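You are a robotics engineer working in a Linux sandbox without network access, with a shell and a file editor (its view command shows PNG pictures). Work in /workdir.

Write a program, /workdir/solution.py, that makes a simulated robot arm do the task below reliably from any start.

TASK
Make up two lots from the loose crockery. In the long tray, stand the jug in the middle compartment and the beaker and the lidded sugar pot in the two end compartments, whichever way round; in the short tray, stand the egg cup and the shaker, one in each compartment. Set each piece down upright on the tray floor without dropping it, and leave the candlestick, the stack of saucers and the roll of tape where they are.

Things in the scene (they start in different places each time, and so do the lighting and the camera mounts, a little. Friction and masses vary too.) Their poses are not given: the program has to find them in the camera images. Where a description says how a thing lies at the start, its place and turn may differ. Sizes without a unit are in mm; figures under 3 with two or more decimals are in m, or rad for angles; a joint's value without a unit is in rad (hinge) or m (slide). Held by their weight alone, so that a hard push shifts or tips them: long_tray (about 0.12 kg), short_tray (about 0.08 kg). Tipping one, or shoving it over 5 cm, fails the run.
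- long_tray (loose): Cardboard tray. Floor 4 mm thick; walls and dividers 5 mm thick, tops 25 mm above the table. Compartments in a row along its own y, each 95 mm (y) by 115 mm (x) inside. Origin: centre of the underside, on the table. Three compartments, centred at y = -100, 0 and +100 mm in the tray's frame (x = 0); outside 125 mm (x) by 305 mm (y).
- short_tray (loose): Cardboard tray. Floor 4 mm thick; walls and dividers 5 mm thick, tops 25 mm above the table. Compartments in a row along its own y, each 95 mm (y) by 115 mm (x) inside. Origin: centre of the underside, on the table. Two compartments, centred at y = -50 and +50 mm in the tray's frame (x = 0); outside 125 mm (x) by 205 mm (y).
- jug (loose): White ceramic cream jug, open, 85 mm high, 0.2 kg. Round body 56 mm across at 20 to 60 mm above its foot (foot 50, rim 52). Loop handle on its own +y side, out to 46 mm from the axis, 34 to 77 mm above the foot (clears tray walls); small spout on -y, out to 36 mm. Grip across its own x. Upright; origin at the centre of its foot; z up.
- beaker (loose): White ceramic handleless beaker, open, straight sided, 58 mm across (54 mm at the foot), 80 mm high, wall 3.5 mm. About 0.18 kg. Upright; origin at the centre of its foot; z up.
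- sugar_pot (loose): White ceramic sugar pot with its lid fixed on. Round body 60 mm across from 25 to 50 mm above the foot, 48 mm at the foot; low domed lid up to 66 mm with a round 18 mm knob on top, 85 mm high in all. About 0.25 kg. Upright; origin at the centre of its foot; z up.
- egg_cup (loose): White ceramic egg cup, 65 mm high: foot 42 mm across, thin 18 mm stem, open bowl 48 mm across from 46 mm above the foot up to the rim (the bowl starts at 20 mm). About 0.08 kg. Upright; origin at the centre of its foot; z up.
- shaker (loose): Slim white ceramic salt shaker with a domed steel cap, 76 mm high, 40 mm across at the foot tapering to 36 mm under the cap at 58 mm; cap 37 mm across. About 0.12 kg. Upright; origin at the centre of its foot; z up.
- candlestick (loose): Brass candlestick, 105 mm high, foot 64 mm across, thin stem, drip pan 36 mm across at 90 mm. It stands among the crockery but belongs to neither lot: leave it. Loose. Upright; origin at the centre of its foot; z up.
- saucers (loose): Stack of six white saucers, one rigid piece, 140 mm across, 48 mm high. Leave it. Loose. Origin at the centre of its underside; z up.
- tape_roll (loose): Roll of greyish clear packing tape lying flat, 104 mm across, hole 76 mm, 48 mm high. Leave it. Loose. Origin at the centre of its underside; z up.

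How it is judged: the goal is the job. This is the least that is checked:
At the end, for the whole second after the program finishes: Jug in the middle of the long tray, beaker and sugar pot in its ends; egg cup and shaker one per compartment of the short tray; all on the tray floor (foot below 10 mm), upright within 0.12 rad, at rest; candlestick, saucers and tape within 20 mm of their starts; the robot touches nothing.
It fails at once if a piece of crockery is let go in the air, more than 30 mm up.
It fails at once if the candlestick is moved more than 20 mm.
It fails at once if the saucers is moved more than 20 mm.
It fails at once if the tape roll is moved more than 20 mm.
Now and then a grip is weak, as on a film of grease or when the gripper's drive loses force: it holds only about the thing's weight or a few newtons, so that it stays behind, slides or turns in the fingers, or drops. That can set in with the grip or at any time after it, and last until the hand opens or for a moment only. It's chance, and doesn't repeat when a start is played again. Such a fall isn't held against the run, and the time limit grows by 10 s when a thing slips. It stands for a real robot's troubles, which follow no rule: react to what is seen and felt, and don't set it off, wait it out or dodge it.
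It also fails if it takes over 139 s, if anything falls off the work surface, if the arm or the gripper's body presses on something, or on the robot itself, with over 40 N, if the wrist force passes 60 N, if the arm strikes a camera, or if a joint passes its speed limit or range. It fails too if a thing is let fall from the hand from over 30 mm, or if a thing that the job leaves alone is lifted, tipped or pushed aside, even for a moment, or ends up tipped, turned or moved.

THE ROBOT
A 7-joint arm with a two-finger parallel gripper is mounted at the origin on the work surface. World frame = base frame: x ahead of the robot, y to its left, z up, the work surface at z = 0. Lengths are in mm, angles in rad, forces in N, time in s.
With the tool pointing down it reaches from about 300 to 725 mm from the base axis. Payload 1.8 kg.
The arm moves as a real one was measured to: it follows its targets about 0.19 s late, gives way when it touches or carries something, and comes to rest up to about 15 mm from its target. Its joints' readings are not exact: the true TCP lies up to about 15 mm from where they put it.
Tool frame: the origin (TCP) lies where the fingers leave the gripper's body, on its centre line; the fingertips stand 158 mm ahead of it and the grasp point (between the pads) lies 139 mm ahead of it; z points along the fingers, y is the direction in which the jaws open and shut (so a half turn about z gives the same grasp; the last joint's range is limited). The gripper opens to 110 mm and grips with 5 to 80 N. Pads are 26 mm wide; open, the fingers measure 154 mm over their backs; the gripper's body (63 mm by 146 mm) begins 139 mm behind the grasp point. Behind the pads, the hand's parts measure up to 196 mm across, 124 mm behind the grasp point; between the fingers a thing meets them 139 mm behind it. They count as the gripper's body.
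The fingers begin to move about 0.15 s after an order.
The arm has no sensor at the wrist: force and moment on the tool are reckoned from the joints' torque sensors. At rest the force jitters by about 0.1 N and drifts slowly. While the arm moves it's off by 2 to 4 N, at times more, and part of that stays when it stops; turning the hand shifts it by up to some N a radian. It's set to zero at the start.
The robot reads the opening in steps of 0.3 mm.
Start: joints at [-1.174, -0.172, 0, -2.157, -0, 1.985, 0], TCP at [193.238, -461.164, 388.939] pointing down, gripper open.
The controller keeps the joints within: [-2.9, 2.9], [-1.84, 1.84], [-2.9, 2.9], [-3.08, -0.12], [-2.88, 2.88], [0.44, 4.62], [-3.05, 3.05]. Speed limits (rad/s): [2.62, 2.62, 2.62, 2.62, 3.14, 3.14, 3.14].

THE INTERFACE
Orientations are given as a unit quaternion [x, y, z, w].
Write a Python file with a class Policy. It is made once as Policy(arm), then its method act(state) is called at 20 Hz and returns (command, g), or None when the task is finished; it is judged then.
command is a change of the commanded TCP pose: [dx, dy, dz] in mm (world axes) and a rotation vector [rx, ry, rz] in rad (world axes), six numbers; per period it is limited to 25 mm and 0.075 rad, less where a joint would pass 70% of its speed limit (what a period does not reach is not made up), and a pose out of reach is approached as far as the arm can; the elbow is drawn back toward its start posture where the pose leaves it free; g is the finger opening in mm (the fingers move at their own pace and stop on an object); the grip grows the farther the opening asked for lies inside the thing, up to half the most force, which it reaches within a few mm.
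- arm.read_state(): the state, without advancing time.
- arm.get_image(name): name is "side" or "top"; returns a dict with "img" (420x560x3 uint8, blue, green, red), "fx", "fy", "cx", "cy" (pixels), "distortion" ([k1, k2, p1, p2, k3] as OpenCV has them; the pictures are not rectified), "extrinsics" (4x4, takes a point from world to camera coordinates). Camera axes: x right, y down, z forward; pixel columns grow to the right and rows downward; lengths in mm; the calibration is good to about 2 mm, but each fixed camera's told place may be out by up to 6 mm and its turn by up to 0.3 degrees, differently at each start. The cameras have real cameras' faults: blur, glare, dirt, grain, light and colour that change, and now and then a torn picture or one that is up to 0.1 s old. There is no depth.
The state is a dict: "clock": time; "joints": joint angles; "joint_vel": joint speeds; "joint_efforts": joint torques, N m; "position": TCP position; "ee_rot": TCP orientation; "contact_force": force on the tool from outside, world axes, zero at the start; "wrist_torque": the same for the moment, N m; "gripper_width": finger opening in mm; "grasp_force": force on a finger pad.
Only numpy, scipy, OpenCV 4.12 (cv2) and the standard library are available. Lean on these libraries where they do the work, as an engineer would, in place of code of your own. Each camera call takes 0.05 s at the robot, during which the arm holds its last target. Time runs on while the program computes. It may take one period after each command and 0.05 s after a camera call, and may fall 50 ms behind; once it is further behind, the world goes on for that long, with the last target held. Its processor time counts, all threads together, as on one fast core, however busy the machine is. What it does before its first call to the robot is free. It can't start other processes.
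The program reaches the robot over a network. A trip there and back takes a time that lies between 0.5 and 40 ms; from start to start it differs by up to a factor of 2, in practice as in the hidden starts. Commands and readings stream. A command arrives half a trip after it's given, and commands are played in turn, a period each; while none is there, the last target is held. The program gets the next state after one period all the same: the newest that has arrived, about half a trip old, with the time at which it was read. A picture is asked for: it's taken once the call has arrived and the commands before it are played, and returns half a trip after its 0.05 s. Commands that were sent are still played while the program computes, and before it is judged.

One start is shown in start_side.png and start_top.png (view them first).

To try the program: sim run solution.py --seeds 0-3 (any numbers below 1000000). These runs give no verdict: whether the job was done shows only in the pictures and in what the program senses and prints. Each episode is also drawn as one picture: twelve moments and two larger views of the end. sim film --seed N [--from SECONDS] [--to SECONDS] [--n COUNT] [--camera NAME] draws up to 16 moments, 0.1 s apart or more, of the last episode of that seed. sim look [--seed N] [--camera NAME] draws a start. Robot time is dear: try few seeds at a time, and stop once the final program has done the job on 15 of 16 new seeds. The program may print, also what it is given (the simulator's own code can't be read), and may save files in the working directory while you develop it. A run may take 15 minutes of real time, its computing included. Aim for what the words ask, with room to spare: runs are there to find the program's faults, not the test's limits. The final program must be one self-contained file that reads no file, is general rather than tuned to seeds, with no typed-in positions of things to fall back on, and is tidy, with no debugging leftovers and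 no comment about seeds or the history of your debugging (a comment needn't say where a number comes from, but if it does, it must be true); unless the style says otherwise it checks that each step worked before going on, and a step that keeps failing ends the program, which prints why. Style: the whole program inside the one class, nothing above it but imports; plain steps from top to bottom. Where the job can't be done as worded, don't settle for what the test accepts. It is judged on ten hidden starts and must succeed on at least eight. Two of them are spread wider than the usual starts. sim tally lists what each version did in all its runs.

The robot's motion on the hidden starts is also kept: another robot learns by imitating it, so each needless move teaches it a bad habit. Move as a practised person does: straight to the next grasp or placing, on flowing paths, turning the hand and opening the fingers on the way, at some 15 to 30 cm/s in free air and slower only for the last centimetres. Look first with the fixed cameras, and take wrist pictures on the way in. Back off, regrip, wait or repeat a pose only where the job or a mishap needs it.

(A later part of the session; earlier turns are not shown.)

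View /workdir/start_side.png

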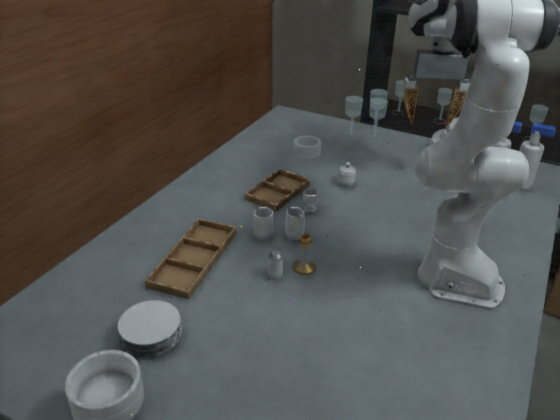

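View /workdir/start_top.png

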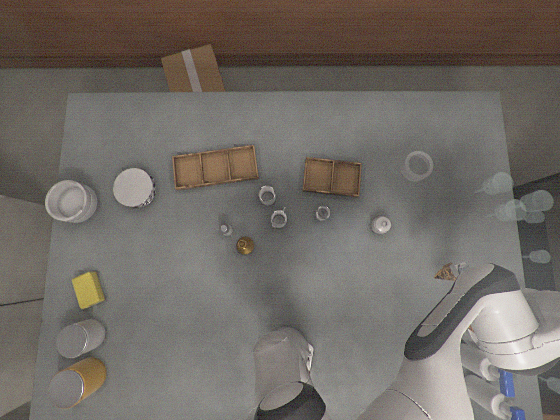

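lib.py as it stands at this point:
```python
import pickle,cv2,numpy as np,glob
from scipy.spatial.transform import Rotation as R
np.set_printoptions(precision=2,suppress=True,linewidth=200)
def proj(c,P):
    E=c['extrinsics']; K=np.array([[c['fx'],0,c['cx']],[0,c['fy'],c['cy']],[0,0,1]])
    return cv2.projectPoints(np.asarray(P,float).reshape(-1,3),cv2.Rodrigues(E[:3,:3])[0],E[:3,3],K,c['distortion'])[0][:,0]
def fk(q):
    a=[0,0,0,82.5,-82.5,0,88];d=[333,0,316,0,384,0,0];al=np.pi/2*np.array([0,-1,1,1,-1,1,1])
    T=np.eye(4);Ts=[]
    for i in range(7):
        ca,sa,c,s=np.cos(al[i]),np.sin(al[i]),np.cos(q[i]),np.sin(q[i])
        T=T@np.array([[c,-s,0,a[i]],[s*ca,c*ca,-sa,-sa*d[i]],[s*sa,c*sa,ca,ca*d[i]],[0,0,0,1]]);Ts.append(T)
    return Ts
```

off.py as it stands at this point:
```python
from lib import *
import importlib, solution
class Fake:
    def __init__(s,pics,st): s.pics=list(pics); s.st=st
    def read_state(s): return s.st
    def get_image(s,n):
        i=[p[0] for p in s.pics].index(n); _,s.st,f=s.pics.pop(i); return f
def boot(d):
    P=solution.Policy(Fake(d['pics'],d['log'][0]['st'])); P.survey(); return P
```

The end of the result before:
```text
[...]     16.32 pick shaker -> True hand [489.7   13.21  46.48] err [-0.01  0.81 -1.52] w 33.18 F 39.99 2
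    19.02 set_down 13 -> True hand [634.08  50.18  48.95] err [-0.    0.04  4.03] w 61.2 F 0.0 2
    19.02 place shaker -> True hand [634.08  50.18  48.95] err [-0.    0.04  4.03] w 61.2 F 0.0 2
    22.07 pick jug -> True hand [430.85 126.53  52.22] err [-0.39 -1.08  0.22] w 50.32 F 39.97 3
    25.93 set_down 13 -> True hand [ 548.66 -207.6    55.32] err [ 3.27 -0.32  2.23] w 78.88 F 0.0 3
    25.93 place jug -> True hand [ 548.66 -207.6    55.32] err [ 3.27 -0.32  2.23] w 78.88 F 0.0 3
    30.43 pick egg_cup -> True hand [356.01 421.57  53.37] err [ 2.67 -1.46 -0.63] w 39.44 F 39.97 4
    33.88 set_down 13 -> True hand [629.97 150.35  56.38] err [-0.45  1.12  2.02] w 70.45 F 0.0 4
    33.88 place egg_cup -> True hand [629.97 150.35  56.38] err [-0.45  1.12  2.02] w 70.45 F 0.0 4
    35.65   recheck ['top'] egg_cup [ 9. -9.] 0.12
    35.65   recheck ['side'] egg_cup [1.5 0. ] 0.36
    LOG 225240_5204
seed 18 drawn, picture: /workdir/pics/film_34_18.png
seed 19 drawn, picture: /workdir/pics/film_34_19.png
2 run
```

```bash
cd /workdir; cat > mkt.py <<'E'
import sys
exec(open('mk.py').read())
s+='''
_place=Policy.place
def place(s,name):
    done=s.__dict__.setdefault('done',set())
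    if name in done or name not in VICTIMS: return (yield from _place(s,name))
    done.add(name)
    rng=np.random.default_rng(int(abs(s.where(name)[0])*1000))
    mode=MODES[(len(done)-1)%len(MODES)]
    for _ in range(500):
        yaw=s.pose[0]+rng.uniform(-1.2,1.2); lean=rng.choice([-.85,.85])
        if mode=='table': xy=np.array([rng.uniform(380,560),rng.uniform(-330,330)]); g=0
        else: xy=s.compartment(*s.places[name])+rng.uniform(-25,25,2); g=20
        z=g+6-s.attitude((yaw,lean)).apply(s.load)[:,2].min()
        if s.cost(np.r_[xy,z],(yaw,lean),100,name,60 if mode=='table' else 15)<130: break
    else:
        s.note('no topple spot'); return (yield from _place(s,name))
    yield from s.travel(np.r_[xy,z],(yaw,lean)); yield from s.settle()
    s.note('TOPPLE',name,mode,xy,yaw,lean)
    yield from s.release(100)
    for _ in range(8): yield s.command()
    yield from s.rise(70)
    return False
Policy.place=place
VICTIMS=%r; MODES=%r
'''%(sys.argv[1].split(','),sys.argv[2].split(','))
open('devt.py','w').write(s)
E
python3 mkt.py jug,egg_cup table; sim run devt.py --seeds 20 | cut -c1-170;  python3 mkt.py beaker,shaker table; sim run devt.py --seeds 21 | cut -c1-170
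```

```text
Traceback (most recent call last):
  File "/workdir/mkt.py", line 3, in <module>
    s+='''
       ~~~
TypeError: must be real number, not list
sim: FileNotFoundError: [Errno 2] No such file or directory: 'devt.py'
Traceback (most recent call last):
  File "/workdir/mkt.py", line 3, in <module>
    s+='''
       ~~~
TypeError: must be real number, not list
sim: FileNotFoundError: [Errno 2] No such file or directory: 'devt.py'
```

```bash
cd /workdir; sed -i 's/(len(done)-1)%len/(len(done)-1)%%len/' mkt.py
python3 mkt.py jug,egg_cup table; sim run devt.py --seeds 20 | cut -c1-170;  python3 mkt.py beaker,shaker table; sim run devt.py --seeds 21 | cut -c1-170
```

```text
seed 20: stopped at 139.01 s: out of time (139.01 s, 11.37 s of it while the program computed)
  peaks (forces smoothed over 0.04 s; joint_speed as a share of its limit): {'wrist_N': 24.15, 'joint_speed': 0.68}
  printed:
    4.55 pick beaker -> True hand [ 429.03 -355.59   53.2 ] err [ 0.91 -0.53 -0.8 ] w 55.22 F 40.0 0
    7.15 set_down 13 -> True hand [ 596.51 -324.49   57.83] err [-2.48 -0.89  1.1 ] w 81.33 F 0.0 0
    7.15 place beaker -> True hand [ 596.51 -324.49   57.83] err [-2.48 -0.89  1.1 ] w 81.33 F 0.0 0
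    10.21 pick egg_cup -> True hand [ 440.87 -141.     53.61] err [-0.97  1.09 -0.39] w 42.16 F 40.0 1
    12.46 TOPPLE egg_cup table [501.64 -15.52] -1.41 0.85
    18.93   recheck ['top', 'side'] jug [0. 0.] 0.48
    18.93   recheck ['top', 'side'] beaker [-1.  2.] 0.37
    18.93   recheck ['top', 'side'] sugar_pot [-1.  2.] 0.57
    18.93   recheck ['top', 'side'] shaker [-0.5  0. ] 0.47
    18.93 search egg_cup 0.56 [510.5  -32.5   25.97] [ 0.26 -0.97  0.  ]
    18.93 take_stock egg_cup -> None hand [ 195.35 -452.31  245.84] err [-0.56  0.65 -0.72] w 100.1 F 0.0 1
    18.93 recover egg_cup -> None hand [ 195.35 -452.31  245.84] err [-0.56  0.65 -0.72] w 100.1 F 0.0 1
    28.27 set_down 13 -> True hand [556.43 -49.92  59.55] err [ 6.43  0.08 21.3 ] w 70.99 F 0.0 1
    28.27 stand_up egg_cup -> None hand [556.43 -49.92  59.55] err [ 6.43  0.08 21.3 ] w 70.99 F 0.0 1
    32.54   recheck ['top', 'side'] jug [0. 0.] 0.46
    32.54   recheck ['top', 'side'] beaker [ 0.5 -2.5] 0.4
    32.54   recheck ['top', 'side'] sugar_pot [0.  0.5] 0.57
    32.54   recheck ['top', 'side'] shaker [ 0.  -0.5] 0.51
    32.54 search egg_cup 0.54 [552.     0.    23.47] [0.   1.   0.04]
    32.54 take_stock egg_cup -> None hand [ 194.73 -452.02  245.  ] err [-1.18  0.94 -1.57] w 73.98 F 0.0 1
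    41.98 set_down 13 -> True hand [550.7    7.74  53.57] err [0.7  7.74 8.33] w 70.99 F 0.0 1
    41.98 stand_up egg_cup -> None hand [550.7    7.74  53.57] err [0.7  7.74 8.33] w 70.99 F 0.0 1
    46.29   recheck ['top', 'side'] jug [0. 0.] 0.49
    46.29   recheck ['top', 'side'] beaker [-0.5  0.5] 0.39
    46.29   recheck ['top', 'side'] sugar_pot [0. 0.] 0.57
    46.29   recheck ['top', 'side'] shaker [0.  0.5] 0.48
    46.29 search egg_cup 0.45 [548.5   2.   32.5] [-0.04  0.08  1.  ]
    46.29 take_stock egg_cup -> None hand [ 195.39 -452.19  245.93] err [-0.52  0.77 -0.63] w 73.98 F 0.0 1
    50.56 pick jug -> True hand [ 437.64 -243.77   52.51] err [ 1.4  -0.04  0.51] w 51.68 F 39.98 1
    54.51 TOPPLE jug table [556.05 227.09] -0.12 -0.85
    62.58   recheck ['top', 'side'] beaker [ 0.  -0.5] 0.37
    62.58   recheck ['top', 'side'] sugar_pot [ 0.5 -1. ] 0.58
    62.58   recheck ['top', 'side'] egg_cup [0.  1.5] 0.43
    62.58   recheck ['top', 'side'] shaker [0.5 0. ] 0.5
    62.58 search jug 0.64 [522.5  248.5   26.02] [ 0.93 -0.36  0.04]
    62.58 take_stock jug -> None hand [ 195.04 -469.4   248.31] err [ -0.87 -16.44   1.75] w 100.1 F 0.0 1
    62.58 recover jug -> None hand [ 195.04 -469.4   248.31] err [ -0.87 -16.44   1.75] w 100.1 F 0.0 1
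    72.45 set_down 13 -> True hand [403.06 -16.17  33.98] err [  3.06 -16.17   5.78] w 79.42 F 0.0 1
    72.45 stand_up jug -> None hand [403.06 -16.17  33.98] err [  3.06 -16.17   5.78] w 79.42 F 0.0 1
    76.77   recheck ['top', 'side'] beaker [0.5 0. ] 0.36
    76.77   recheck ['top', 'side'] sugar_pot [0. 0.] 0.58
    76.77   recheck ['top', 'side'] egg_cup [0. 0.] 0.43
    76.77   recheck ['top', 'side'] shaker [ 0.  -0.5] 0.48
    76.77 search jug 0.47 [396.5  -14.5   26.52] [ 0.93 -0.37  0.04]
    76.77 take_stock jug -> None hand [ 195.45 -467.94  247.98] err [ -0.46 -14.98   1.42] w 81.87 F 0.0 1
    85.61 set_down 13 -> True hand [401.49 -17.54  59.46] err [  1.49 -17.54   9.02] w 79.42 F 0.0 1
    85.61 stand_up jug -> None hand [401.49 -17.54  59.46] err [  1.49 -17.54   9.02] w 79.42 F 0.0 1
    89.88   recheck ['top', 'side'] beaker [-0.5  0. ] 0.36
    89.88   recheck ['top', 'side'] sugar_pot [0. 0.] 0.58
    89.88   recheck ['top', 'side'] egg_cup [0. 0.] 0.43
    89.88   recheck ['top', 'side'] shaker [-0.5  0.5] 0.51
    89.88 search jug 0.53 [402.   -19.    44.38] [ 0.11 -0.06  0.99]
    89.88 take_stock jug -> None hand [ 194.17 -468.36  248.21] err [ -1.74 -15.41   1.64] w 81.87 F 0.0 1
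    93.33 pick jug -> False hand [394.89 -45.4  102.74] err [ -7.11 -26.4    0.  ] w 82.14 F 19.22 1
    94.73   recheck ['side'] jug [13. -4.] 0.54
    94.73 recover jug -> None hand [402.97 -33.15 144.17] err [  0.97 -14.15   4.17] w 81.87 F 0.0 1
    97.04 pick jug -> True hand [415.27 -37.57  53.11] err [  0.27 -14.57   1.11] w 51.95 F 39.93 1
    100.14 set_down 13 -> True hand [ 596.82 -240.84   58.53] err [ -1.59 -14.71   5.1 ] w 79.15 F 0.0 1
    100.14 place jug -> True hand [ 596.82 -240.84   58.53] err [ -1.59 -14.71   5.1 ] w 79.15 F 0.0 1
    104.80 pick egg_cup -> False hand [545.06  -9.9   52.1 ] err [ -2.48 -13.7   -1.9 ] w 71.81 F 0.0 2
    106.41   recheck ['side'] egg_cup [-26.   3.] 0.21
    110.67   recheck ['top', 'side'] jug [-4.5  4. ] 0.57
    110.67   recheck ['top', 'side'] beaker [0.5 0. ] 0.33
    110.67   recheck ['top', 'side'] sugar_pot [0. 0.] 0.58
    110.67   recheck ['top', 'side'] shaker [0. 0.] 0.49
    110.67 search egg_cup 0.52 [517.5   -1.    22.47] [0.91 0.41 0.04]
    110.67 take_stock egg_cup -> None hand [ 194.65 -467.03  248.32] err [ -1.26 -14.07   1.76] w 73.98 F 0.0 2
    110.67 recover egg_cup -> None hand [ 194.65 -467.03  248.32] err [ -1.26 -14.07   1.76] w 73.98 F 0.0 2
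    120.10 set_down 13 -> True hand [551.39  -8.25  45.58] err [ 1.39 -8.25  6.94] w 70.45 F 0.0 2
    120.10 stand_up egg_cup -> None hand [551.39  -8.25  45.58] err [ 1.39 -8.25  6.94] w 70.45 F 0.0 2
    125.37   recheck ['top', 'side'] jug [0. 0.] 0.55
    125.37   recheck ['top', 'side'] beaker [0. 0.] 0.33
    125.37   recheck ['top', 'side'] sugar_pot [ 0.  -0.5] 0.57
    125.37   recheck ['top', 'side'] shaker [0. 0.] 0.49
    125.37 search egg_cup 0.51 [548.5 -11.   34.5] [-0.    0.04  1.  ]
    125.37 take_stock egg_cup -> None hand [ 195.68 -454.6   251.55] err [-0.23 -1.64  4.98] w 73.98 F 0.0 2
    130.82 pick egg_cup -> True hand [550.21 -14.85  55.24] err [ 1.71 -3.85  1.24] w 42.16 F 40.0 2
    LOG 225445_5628
    134.51 set_down 13 -> True hand [674.35 202.19  59.84] err [ -0.25 -10.75  13.04] w 70.99 F 0.0 2
    134.51 place egg_cup -> True hand [674.35 202.19  59.84] err [ -0.25 -10.75  13.04] w 70.99 F 0.0 2
    138.48 pick sugar_pot -> True hand [400.72 185.9   49.39] err [ 0.25 -0.45  2.39] w 56.58 F 39.99 3
seed 20 drawn, picture: /workdir/pics/film_35_20.png
1 run
seed 21: ran (83.55 s, 7.96 s of it while the program computed)
  peaks (forces smoothed over 0.04 s; joint_speed as a share of its limit): {'wrist_N': 6.89, 'joint_speed': 0.69}
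  printed:
    4.36 pick jug -> True hand [ 313.9  -303.31   53.11] err [ 1.89 -1.5   1.11] w 51.14 F 39.96 0
    8.96 set_down 13 -> True hand [705.72  59.86  57.7 ] err [ 2.8  -4.51  1.1 ] w 79.15 F 0.0 0
    8.96 place jug -> True hand [705.72  59.86  57.7 ] err [ 2.8  -4.51  1.1 ] w 79.15 F 0.0 0
    12.02 pick shaker -> True hand [501.72 -51.41  48.13] err [-0.63  0.58  0.13] w 34.27 F 39.97 1
    14.82 TOPPLE shaker table [435.12 123.01] -1.01 0.85
    21.68   recheck ['top', 'side'] jug [-3.   2.5] 0.35
    21.68   recheck ['top', 'side'] beaker [0. 0.] 0.56
    21.68   recheck ['top', 'side'] sugar_pot [-1.   0.5] 0.43
    21.68   recheck ['top', 'side'] egg_cup [0.  0.5] 0.44
    21.68 search shaker 0.49 [439.   119.5   23.05] [ 0.37 -0.73 -0.58]
    21.68 take_stock shaker -> None hand [ 195.67 -451.99  246.28] err [-0.24  0.96 -0.29] w 100.1 F 0.0 1
    21.68 recover shaker -> None hand [ 195.67 -451.99  246.28] err [-0.24  0.96 -0.29] w 100.1 F 0.0 1
    28.97 set_down 13 -> True hand [453.32 149.04  41.99] err [ 3.32 -0.96  4.7 ] w 61.2 F 0.0 1
    28.97 stand_up shaker -> None hand [453.32 149.04  41.99] err [ 3.32 -0.96  4.7 ] w 61.2 F 0.0 1
    33.53   recheck ['top', 'side'] jug [0. 0.] 0.36
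    33.53   recheck ['top', 'side'] beaker [0. 0.] 0.56
    33.53   recheck ['top', 'side'] sugar_pot [0. 0.] 0.44
    33.53   recheck ['top', 'side'] egg_cup [0. 0.] 0.44
    33.53 search shaker 0.47 [456.5  148.    24.05] [ 0.37 -0.73 -0.58]
    33.53 take_stock shaker -> None hand [ 195.1  -451.46  245.92] err [-0.82  1.49 -0.65] w 63.92 F 0.0 1
    40.87 set_down 13 -> True hand [454.74 147.87  40.45] err [ 4.74 -2.13  6.57] w 61.2 F 0.0 1
    40.87 stand_up shaker -> None hand [454.74 147.87  40.45] err [ 4.74 -2.13  6.57] w 61.2 F 0.0 1
    45.43   recheck ['top', 'side'] jug [0. 0.] 0.36
    45.43   recheck ['top', 'side'] beaker [0. 0.] 0.56
    45.43   recheck ['top', 'side'] sugar_pot [0. 0.] 0.44
    45.43   recheck ['top', 'side'] egg_cup [ 0.  -0.5] 0.44
    45.43 search shaker 0.49 [457.   148.    24.55] [ 0.37 -0.73 -0.58]
    45.43 take_stock shaker -> None hand [ 194.86 -451.99  245.84] err [-1.06  0.97 -0.73] w 63.92 F 0.0 1
    52.76 set_down 13 -> True hand [454.31 148.76  40.43] err [ 4.31 -1.24  6.68] w 61.2 F 0.0 1
    52.76 stand_up shaker -> None hand [454.31 148.76  40.43] err [ 4.31 -1.24  6.68] w 61.2 F 0.0 1
    57.33   recheck ['top', 'side'] jug [0. 0.] 0.36
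    57.33   recheck ['top', 'side'] beaker [0. 0.] 0.56
    57.33   recheck ['top', 'side'] sugar_pot [ 0.5 -0.5] 0.44
    57.33   recheck ['top', 'side'] egg_cup [0.  0.5] 0.43
    57.33 search shaker 0.48 [456.5  148.5   23.05] [ 0.37 -0.73 -0.58]
    57.33 take_stock shaker -> None hand [ 194.86 -451.99  245.87] err [-1.05  0.97 -0.69] w 63.92 F 0.0 1
    64.68 set_down 13 -> True hand [449.83 148.13  41.89] err [-0.17 -1.87  5.85] w 61.2 F 0.0 1
    64.68 stand_up shaker -> None hand [449.83 148.13  41.89] err [-0.17 -1.87  5.85] w 61.2 F 0.0 1
    69.26   recheck ['top', 'side'] jug [0. 0.] 0.36
    69.26   recheck ['top', 'side'] beaker [0. 0.] 0.56
    69.26   recheck ['top', 'side'] sugar_pot [-0.5  0. ] 0.44
    69.26   recheck ['top', 'side'] egg_cup [0. 0.] 0.44
    69.26 search shaker 0.49 [452.   148.    24.05] [ 0.37 -0.73 -0.58]
    69.26 take_stock shaker -> None hand [ 195.18 -451.9   245.89] err [-0.73  1.06 -0.68] w 63.92 F 0.0 1
    76.62 set_down 13 -> True hand [454.11 148.47  41.08] err [ 4.11 -1.53  6.93] w 61.2 F 0.0 1
    76.62 stand_up shaker -> None hand [454.11 148.47  41.08] err [ 4.11 -1.53  6.93] w 61.2 F 0.0 1
    81.19   recheck ['top', 'side'] jug [0. 0.] 0.36
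    81.19   recheck ['top', 'side'] beaker [0. 0.] 0.56
    81.19   recheck ['top', 'side'] sugar_pot [0.  0.5] 0.44
    81.19   recheck ['top', 'side'] egg_cup [ 0.  -0.5] 0.44
    81.19 search shaker 0.48 [456.5  148.5   24.05] [ 0.37 -0.73 -0.58]
    81.19 take_stock shaker -> None hand [ 194.91 -452.15  245.82] err [-1.01  0.81 -0.74] w 63.92 F 0.0 1
    Stopped: the shaker is still not in its compartment after six tries
    LOG 225567_0687
seed 21 drawn, picture: /workdir/pics/film_36_21.png
1 run
```

```bash
cd /workdir; cat > jt.py <<'E'
from lib import *
import sys
d=pickle.load(open(glob.glob('logs/*%s*.pkl'%sys.argv[1])[-1],'rb')); a,b=float(sys.argv[2]),float(sys.argv[3]); k=int(sys.argv[4])
for l in d['log'][::k]:
    st=l['st']
    if a<=st['clock']<=b: print('%.2f'%st['clock'],l['goal'].round(),l['pose'],(l['hand']-l['goal']).round(),((R.from_quat(l['hatt'])*R.from_quat(l['att']).inv()).as_rotvec()*100).round(),st['joints'],st['joint_vel'].round(1))
E
python3 jt.py 5628 23 28 4; python3 jt.py 5628 51 60 4
cat > v6.py <<'E'
from off import *
import sys
rows=[]
for tag,t,c in (('0687',21.68,(439,119.5,23)),('0687',33.53,(456,148,23)),('5628',18.93,(510,-32,25)),('5628',62.58,(522,248,26))):
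    d=pickle.load(open(glob.glob('logs/*%s*.pkl'%tag)[-1],'rb')); P=boot(d); P.belief=d['belief']; row=[]
    for cam in P.CAMERAS:
        pics=[p for p in d['pics'] if p[0]==cam and p[1]['clock']<=t+.01][-3:]
        P.arm=Fake(pics,pics[0][1]); v=P.corrected(P.view(cam,3)); u=P.project(v,np.array(c,float)).astype(int); h=25
        im=np.median([p[2]['img'] for p in pics],0)[u[1]-h:u[1]+h,u[0]-h:u[0]+h]
        row.append(cv2.resize(np.clip(im*110/np.median(im),0,255).astype(np.uint8),(350,350),interpolation=cv2.INTER_CUBIC))
    rows.append(np.vstack(row))
cv2.imwrite('pics/a.png',np.hstack(rows))
E
python3 v6.py
```

View /workdir/pics/a.png

```text
23.11 [515. -47.  28.] [-1.31  0.52] [ 1. -0. 11.] [-0.  2. -0.] [-0.55  0.41  0.23 -2.01  0.37  2.1   0.76] [ 0.   0.1 -0.   0.   0.   0.1 -0.1]
23.31 [515. -47.  26.] [-1.31  0.52] [ 2. -0.  4.] [-0.  1. -0.] [-0.54  0.43  0.23 -2.01  0.37  2.12  0.75] [ 0.   0.  -0.  -0.   0.   0.1 -0. ]
23.51 [515. -47.  26.] [-1.31  0.52] [ 2. -1.  2.] [-0.  1. -0.] [-0.54  0.43  0.22 -2.01  0.37  2.12  0.75] [ 0.  0. -0. -0.  0.  0. -0.]
23.71 [515. -47.  26.] [-1.31  0.52] [ 2. -1.  1.] [-0.  1. -0.] [-0.53  0.43  0.22 -2.01  0.38  2.12  0.74] [ 0.  0. -0. -0.  0.  0. -0.]
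24.02 [515. -47.  27.] [-1.31  0.52] [ 2. -2.  0.] [-0.  1. -0.] [-0.53  0.43  0.21 -2.01  0.38  2.12  0.74] [ 0. -0. -0.  0.  0. -0. -0.]
24.27 [515. -47.  46.] [-1.31  0.52] [  2.  -1. -18.] [-0.  1. -0.] [-0.53  0.43  0.21 -2.01  0.38  2.12  0.74] [ 0. -0. -0. -0.  0. -0. -0.]
24.48 [515. -47.  79.] [-1.31  0.52] [  4.  -1. -48.] [-0.  0. -0.] [-0.52  0.43  0.21 -2.01  0.38  2.12  0.74] [ 0.  -0.1 -0.  -0.   0.  -0.1  0. ]
24.68 [516. -48.  92.] [-1.31  0.52] [  2.  -1. -34.] [ 0. -1.  1.] [-0.52  0.38  0.21 -2.01  0.38  2.08  0.74] [ 0.  -0.3 -0.   0.   0.  -0.3 -0. ]
24.88 [518. -48.  97.] [-1.31  0.44] [  1.  -3. -14.] [7. 0. 1.] [-0.52  0.32  0.2  -2.01  0.38  2.04  0.75] [ 0.1 -0.2 -0.  -0.  -0.  -0.1  0.1]
25.07 [521. -48. 102.] [-1.31  0.27] [ 1.  2. -9.] [20.  4.  1.] [-0.49  0.29  0.2  -2.03  0.37  2.05  0.79] [ 0.2 -0.2 -0.  -0.2 -0.3  0.3  0.3]
25.27 [525. -48. 106.] [-1.31  0.05] [ -0.   2. -11.] [27.  8.  1.] [-0.43  0.22  0.2  -2.09  0.27  2.15  0.9 ] [ 0.4 -0.4  0.  -0.4 -0.8  0.7  0.8]
25.48 [530. -49. 108.] [-1.31 -0.2 ] [-3. -1. -8.] [28. 10.  0.] [-0.33  0.13  0.2  -2.19  0.06  2.28  1.12] [ 0.5 -0.4  0.  -0.5 -1.4  0.6  1.4]
25.68 [536. -49. 108.] [-1.31 -0.46] [-8. -2.  1.] [28. 11. -0.] [-0.24  0.06  0.22 -2.28 -0.27  2.37  1.47] [ 0.4 -0.2  0.2 -0.3 -1.9  0.2  2. ]
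25.88 [541. -49. 105.] [-1.31 -0.7 ] [-9.  2.  7.] [26.  8.  0.] [-0.15  0.06  0.25 -2.32 -0.65  2.36  1.86] [ 0.5  0.1  0.1 -0.1 -1.7 -0.3  1.9]
26.07 [545. -50. 101.] [-1.31 -0.9 ] [-15.   4.   7.] [23.  7.  1.] [-0.05  0.11  0.27 -2.33 -0.94  2.24  2.19] [ 0.5  0.4  0.   0.  -1.1 -0.8  1.3]
26.27 [547. -50.  96.] [-1.31 -1.02] [-17.   1.   6.] [16.  5.  1.] [ 0.05  0.21  0.26 -2.3  -1.11  2.08  2.39] [ 0.5  0.5 -0.1  0.3 -0.6 -0.8  0.8]
26.48 [549. -50.  89.] [-1.31 -1.05] [-9.  2.  8.] [6. 2. 1.] [ 0.14  0.31  0.23 -2.24 -1.2   1.96  2.5 ] [ 0.4  0.5 -0.2  0.3 -0.3 -0.4  0.3]
26.68 [550. -50.  73.] [-1.31 -1.05] [-2.  2. 14.] [2. 1. 0.] [ 0.2   0.38  0.19 -2.19 -1.23  1.92  2.54] [ 0.2  0.2 -0.2  0.2 -0.1 -0.   0.1]
26.88 [550. -50.  63.] [-1.31 -1.05] [ 1. -3. 16.] [-0.  1. -0.] [ 0.23  0.42  0.15 -2.17 -1.24  1.92  2.56] [ 0.2  0.1 -0.2  0.1 -0.1 -0.   0.1]
27.07 [550. -50.  58.] [-1.31 -1.05] [ 2. -2. 20.] [-2. -0.  0.] [ 0.27  0.43  0.12 -2.17 -1.24  1.92  2.57] [ 0.2  0.  -0.1  0.   0.  -0.   0. ]
27.27 [550. -50.  53.] [-1.31 -1.05] [ 2. -2. 25.] [-3. -1.  0.] [ 0.31  0.43  0.09 -2.17 -1.24  1.92  2.58] [ 0.2  0.  -0.1  0.   0.  -0.   0. ]
27.48 [550. -50.  48.] [-1.31 -1.05] [ 2. -2. 30.] [-4. -1.  1.] [ 0.34  0.44  0.06 -2.17 -1.24  1.92  2.58] [ 0.1  0.  -0.1  0.   0.  -0.   0. ]
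27.68 [550. -50.  43.] [-1.31 -1.05] [ 4. -2. 34.] [-5. -1.  1.] [ 0.36  0.45  0.03 -2.16 -1.24  1.92  2.59] [ 0.1  0.  -0.1  0.  -0.  -0.   0. ]
27.88 [550. -50.  38.] [-1.31 -1.05] [ 5. -2. 39.] [-6. -2.  1.] [ 0.39  0.45  0.01 -2.16 -1.24  1.92  2.59] [ 0.1  0.  -0.1  0.  -0.   0.   0. ]
51.01 [ 436. -244.  122.] [0.07 0.  ] [  2.  -2. -61.] [ 0. -0. -1.] [-0.59  0.09  0.07 -2.38 -0.02  2.49 -0.57] [ 0.  -0.2 -0.   0.1 -0.  -0.3  0. ]
51.21 [ 440. -231.  144.] [ 0.07 -0.  ] [  0. -17. -47.] [-0.  0. -1.] [-0.59  0.02  0.07 -2.35 -0.02  2.4  -0.57] [ 0.  -0.4 -0.   0.1  0.  -0.5  0. ]
51.41 [ 450. -190.  155.] [ 0.07 -0.03] [ -9. -51. -23.] [-1.  2.  1.] [-0.57 -0.05  0.07 -2.34 -0.02  2.33 -0.57] [ 0.2 -0.3  0.  -0.   0.  -0.3  0.1]
51.61 [ 464. -136.  156.] [ 0.05 -0.11] [-13. -72.  -6.] [-1.  9.  3.] [-0.53 -0.1   0.09 -2.35  0.01  2.3  -0.53] [ 0.3 -0.2  0.2 -0.2  0.2 -0.   0.3]
51.81 [477. -82. 156.] [ 0.02 -0.23] [-11. -66.  -5.] [-0. 16.  5.] [-0.47 -0.16  0.13 -2.43  0.07  2.36 -0.45] [ 0.4 -0.3  0.2 -0.5  0.4  0.6  0.4]
52.01 [491. -29. 156.] [-0.01 -0.37] [ -8. -61.  -6.] [ 0. 19.  6.] [-0.39 -0.23  0.18 -2.55  0.14  2.51 -0.37] [ 0.4 -0.4  0.2 -0.7  0.4  0.9  0.4]
52.21 [505.  25. 156.] [-0.05 -0.52] [ -9. -59.  -6.] [ 0. 19.  7.] [-0.31 -0.3   0.24 -2.68  0.22  2.72 -0.27] [ 0.4 -0.3  0.4 -0.7  0.3  1.1  0.6]
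52.41 [518.  79. 156.] [-0.08 -0.65] [-13. -58.  -5.] [ 0. 18.  6.] [-0.26 -0.34  0.37 -2.8   0.25  2.97 -0.1 ] [-0.  -0.   1.  -0.5 -0.   1.2  1.1]
52.61 [532. 133. 156.] [-0.1  -0.76] [-20. -56.  -4.] [ 1. 16.  6.] [-0.36 -0.34  0.64 -2.86  0.25  3.18  0.11] [-0.9 -0.   1.7 -0.1 -0.   0.8  0.9]
52.81 [546. 186. 154.] [-0.12 -0.83] [-25. -74.  -3.] [ 2. 15.  6.] [-0.59 -0.35  0.99 -2.87  0.27  3.3   0.26] [-1.3 -0.2  1.8  0.1  0.2  0.5  0.6]
53.01 [554. 220. 140.] [-0.12 -0.85] [-21. -70.  12.] [ 2. 10.  4.] [-0.82 -0.41  1.34 -2.82  0.31  3.36  0.38] [-1.  -0.4  1.5  0.4  0.1  0.1  0.7]
53.21 [556. 227. 113.] [-0.12 -0.85] [-15. -38.  30.] [1. 7. 4.] [-0.97 -0.49  1.58 -2.75  0.31  3.36  0.52] [-0.6 -0.4  0.9  0.2 -0.   0.   0.5]
53.41 [556. 227.  87.] [-0.12 -0.85] [-13. -25.  37.] [0. 6. 2.] [-1.09 -0.55  1.73 -2.72  0.29  3.38  0.61] [-0.7 -0.2  0.8  0.1 -0.2  0.2  0.5]
53.61 [556. 227.  70.] [-0.12 -0.85] [ -8. -25.  27.] [-0.  6.  1.] [-1.23 -0.6   1.87 -2.7   0.24  3.44  0.7 ] [-0.7 -0.2  0.6  0.1 -0.3  0.3  0.5]
53.81 [556. 227.  62.] [-0.12 -0.85] [ -3. -25.  16.] [-0.  5.  0.] [-1.33 -0.65  1.96 -2.68  0.18  3.48  0.79] [-0.3 -0.2  0.3  0.1 -0.2  0.1  0.4]
54.01 [556. 227.  60.] [-0.12 -0.85] [ -1. -22.   7.] [-1.  5.  0.] [-1.36 -0.69  1.99 -2.67  0.13  3.5   0.86] [-0.  -0.2  0.1  0.  -0.2  0.   0.3]
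54.21 [556. 227.  60.] [-0.12 -0.85] [ -1. -19.   3.] [-1.  4.  0.] [-1.36 -0.72  1.99 -2.66  0.09  3.5   0.92] [-0.  -0.1  0.   0.  -0.2  0.   0.2]
54.41 [556. 227.  60.] [-0.12 -0.85] [ -2. -18.  -1.] [-1.  5.  0.] [-1.37 -0.73  1.99 -2.66  0.05  3.51  0.96] [-0.  -0.  -0.   0.  -0.2  0.   0.2]
54.61 [556. 227.  60.] [-0.12 -0.85] [ -1. -18.  -2.] [-0.  5.  0.] [-1.37 -0.74  1.98 -2.66  0.01  3.51  1.  ] [ 0.  -0.  -0.1  0.  -0.2  0.   0.2]
54.81 [556. 227.  60.] [-0.12 -0.85] [  2. -18.   1.] [-0.  4.  0.] [-1.37 -0.74  1.96 -2.65 -0.02  3.52  1.03] [-0.  -0.  -0.1  0.  -0.2  0.   0.1]
55.01 [556. 227.  60.] [-0.12 -0.85] [  4. -18.   3.] [0. 4. 0.] [-1.37 -0.75  1.95 -2.65 -0.05  3.52  1.05] [-0.  -0.  -0.  -0.  -0.1  0.   0.1]
55.21 [556. 227.  60.] [-0.12 -0.85] [  3. -17.   1.] [0. 4. 0.] [-1.37 -0.76  1.95 -2.65 -0.08  3.52  1.08] [ 0.  -0.1 -0.  -0.  -0.1  0.   0.1]
55.41 [556. 227.  73.] [-0.12 -0.85] [  2. -16. -12.] [0. 4. 1.] [-1.36 -0.77  1.94 -2.65 -0.1   3.52  1.11] [ 0.1 -0.  -0.1  0.  -0.1  0.   0.1]
55.61 [556. 227. 100.] [-0.12 -0.85] [  6. -14. -27.] [-0.  2.  1.] [-1.33 -0.77  1.9  -2.65 -0.13  3.52  1.12] [ 0.3  0.  -0.4 -0.  -0.2 -0.   0. ]
55.81 [556. 227. 117.] [-0.12 -0.85] [ 12. -15. -15.] [-1. -0.  1.] [-1.25 -0.75  1.8  -2.66 -0.16  3.48  1.12] [ 0.5  0.2 -0.6 -0.1 -0.2 -0.3  0. ]
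56.01 [556. 227. 127.] [-0.12 -0.85] [  6. -12.  -3.] [-0. -1.  1.] [-1.15 -0.71  1.7  -2.68 -0.19  3.43  1.12] [ 0.4  0.2 -0.4 -0.1 -0.1 -0.2  0. ]
56.21 [556. 227. 130.] [-0.12 -0.85] [ -2. -11.   2.] [1. 1. 0.] [-1.09 -0.68  1.64 -2.7  -0.2   3.39  1.12] [ 0.2  0.1 -0.2 -0.1 -0.1 -0.1 -0. ]
56.41 [556. 227. 130.] [-0.12 -0.85] [ -3. -12.   3.] [1. 1. 0.] [-1.08 -0.66  1.62 -2.7  -0.21  3.39  1.12] [-0.  0. -0.  0. -0. -0.  0.]
56.61 [556. 227. 130.] [-0.12 -0.85] [ -3. -12.   3.] [1. 1. 0.] [-1.08 -0.66  1.62 -2.7  -0.21  3.39  1.12] [-0. -0. -0.  0. -0. -0.  0.]
56.81 [556. 227. 133.] [-0.12 -0.85] [ -3. -15.  -1.] [0. 2. 0.] [-1.08 -0.66  1.62 -2.7  -0.22  3.39  1.12] [-0. -0.  0.  0. -0. -0. -0.]
57.01 [556. 227. 139.] [-0.12 -0.85] [ -3. -16.  -7.] [0. 2. 0.] [-1.09 -0.66  1.62 -2.7  -0.22  3.39  1.12] [ 0. -0. -0.  0. -0. -0.  0.]
57.21 [556. 227. 140.] [-0.12 -0.85] [ -0. -17.  -5.] [0. 1. 0.] [-1.09 -0.66  1.61 -2.7  -0.23  3.39  1.12] [ 0.   0.  -0.1  0.  -0.  -0.   0. ]
57.41 [556. 227. 140.] [-0.12 -0.85] [  1. -18.  -1.] [0. 1. 0.] [-1.08 -0.66  1.6  -2.7  -0.24  3.38  1.12] [ 0.1  0.  -0.1  0.  -0.  -0.   0. ]
57.61 [556. 227. 140.] [-0.12 -0.85] [  0. -17.   0.] [0. 1. 0.] [-1.07 -0.65  1.59 -2.7  -0.24  3.37  1.12] [ 0.  0. -0.  0. -0. -0.  0.]
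57.81 [556. 227. 153.] [-0.12 -0.85] [ -0. -16. -13.] [0. 1. 0.] [-1.07 -0.65  1.59 -2.7  -0.25  3.37  1.12] [ 0.  0. -0. -0. -0. -0. -0.]
58.01 [556. 227. 191.] [-0.12 -0.85] [  1. -19. -41.] [-0.  1. -0.] [-1.03 -0.65  1.54 -2.7  -0.26  3.35  1.11] [ 0.4  0.1 -0.5  0.  -0.1 -0.3 -0.1]
58.21 [555. 225. 224.] [-0.12 -0.85] [  5. -17. -36.] [-1. -1. -1.] [-0.89 -0.62  1.38 -2.69 -0.27  3.26  1.07] [ 1.   0.2 -1.1  0.1 -0.  -0.6 -0.3]
58.41 [543. 202. 242.] [-0.13 -0.85] [ 13.   8. -13.] [ 0. -1. -0.] [-0.69 -0.59  1.18 -2.68 -0.27  3.15  1.01] [ 0.9  0.1 -0.9 -0.  -0.  -0.4 -0.3]
58.61 [519. 157. 247.] [-0.15 -0.83] [28. 37.  4.] [ 0. -1.  2.] [-0.52 -0.57  0.98 -2.7  -0.27  3.09  0.94] [ 1.  -0.  -1.2 -0.3  0.  -0.3 -0.4]
58.81 [493. 108. 247.] [-0.21 -0.78] [32. 37.  4.] [-0. -1.  6.] [-0.33 -0.59  0.71 -2.8  -0.27  3.04  0.84] [ 0.9 -0.2 -1.3 -0.5  0.  -0.2 -0.5]
59.01 [467.  59. 247.] [-0.28 -0.72] [29. 28. -6.] [-1. -1.  8.] [-0.19 -0.66  0.49 -2.89 -0.27  2.97  0.75] [ 0.6 -0.4 -1.  -0.4  0.1 -0.5 -0.4]
59.21 [441.  10. 247.] [-0.37 -0.65] [27. 28. -2.] [-2. -2. 10.] [-0.11 -0.76  0.32 -2.94 -0.24  2.83  0.67] [ 0.2 -0.6 -0.7 -0.1  0.1 -0.8 -0.3]
59.41 [415. -39. 247.] [-0.48 -0.56] [25. 29.  5.] [-3. -4. 12.] [-0.1  -0.86  0.2  -2.95 -0.23  2.67  0.61] [-0.  -0.4 -0.5 -0.   0.  -0.8 -0.3]
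59.61 [389. -88. 247.] [-0.59 -0.47] [21. 32.  1.] [-3. -5. 13.] [-0.12 -0.92  0.11 -2.95 -0.22  2.54  0.56] [-0.3 -0.2 -0.4  0.   0.  -0.6 -0.2]
59.81 [ 363. -137.  247.] [-0.7  -0.38] [19. 33. -3.] [-4. -6. 14.] [-0.2  -0.93  0.02 -2.92 -0.22  2.43  0.52] [-0.4  0.  -0.4  0.3  0.  -0.6 -0.2]
```

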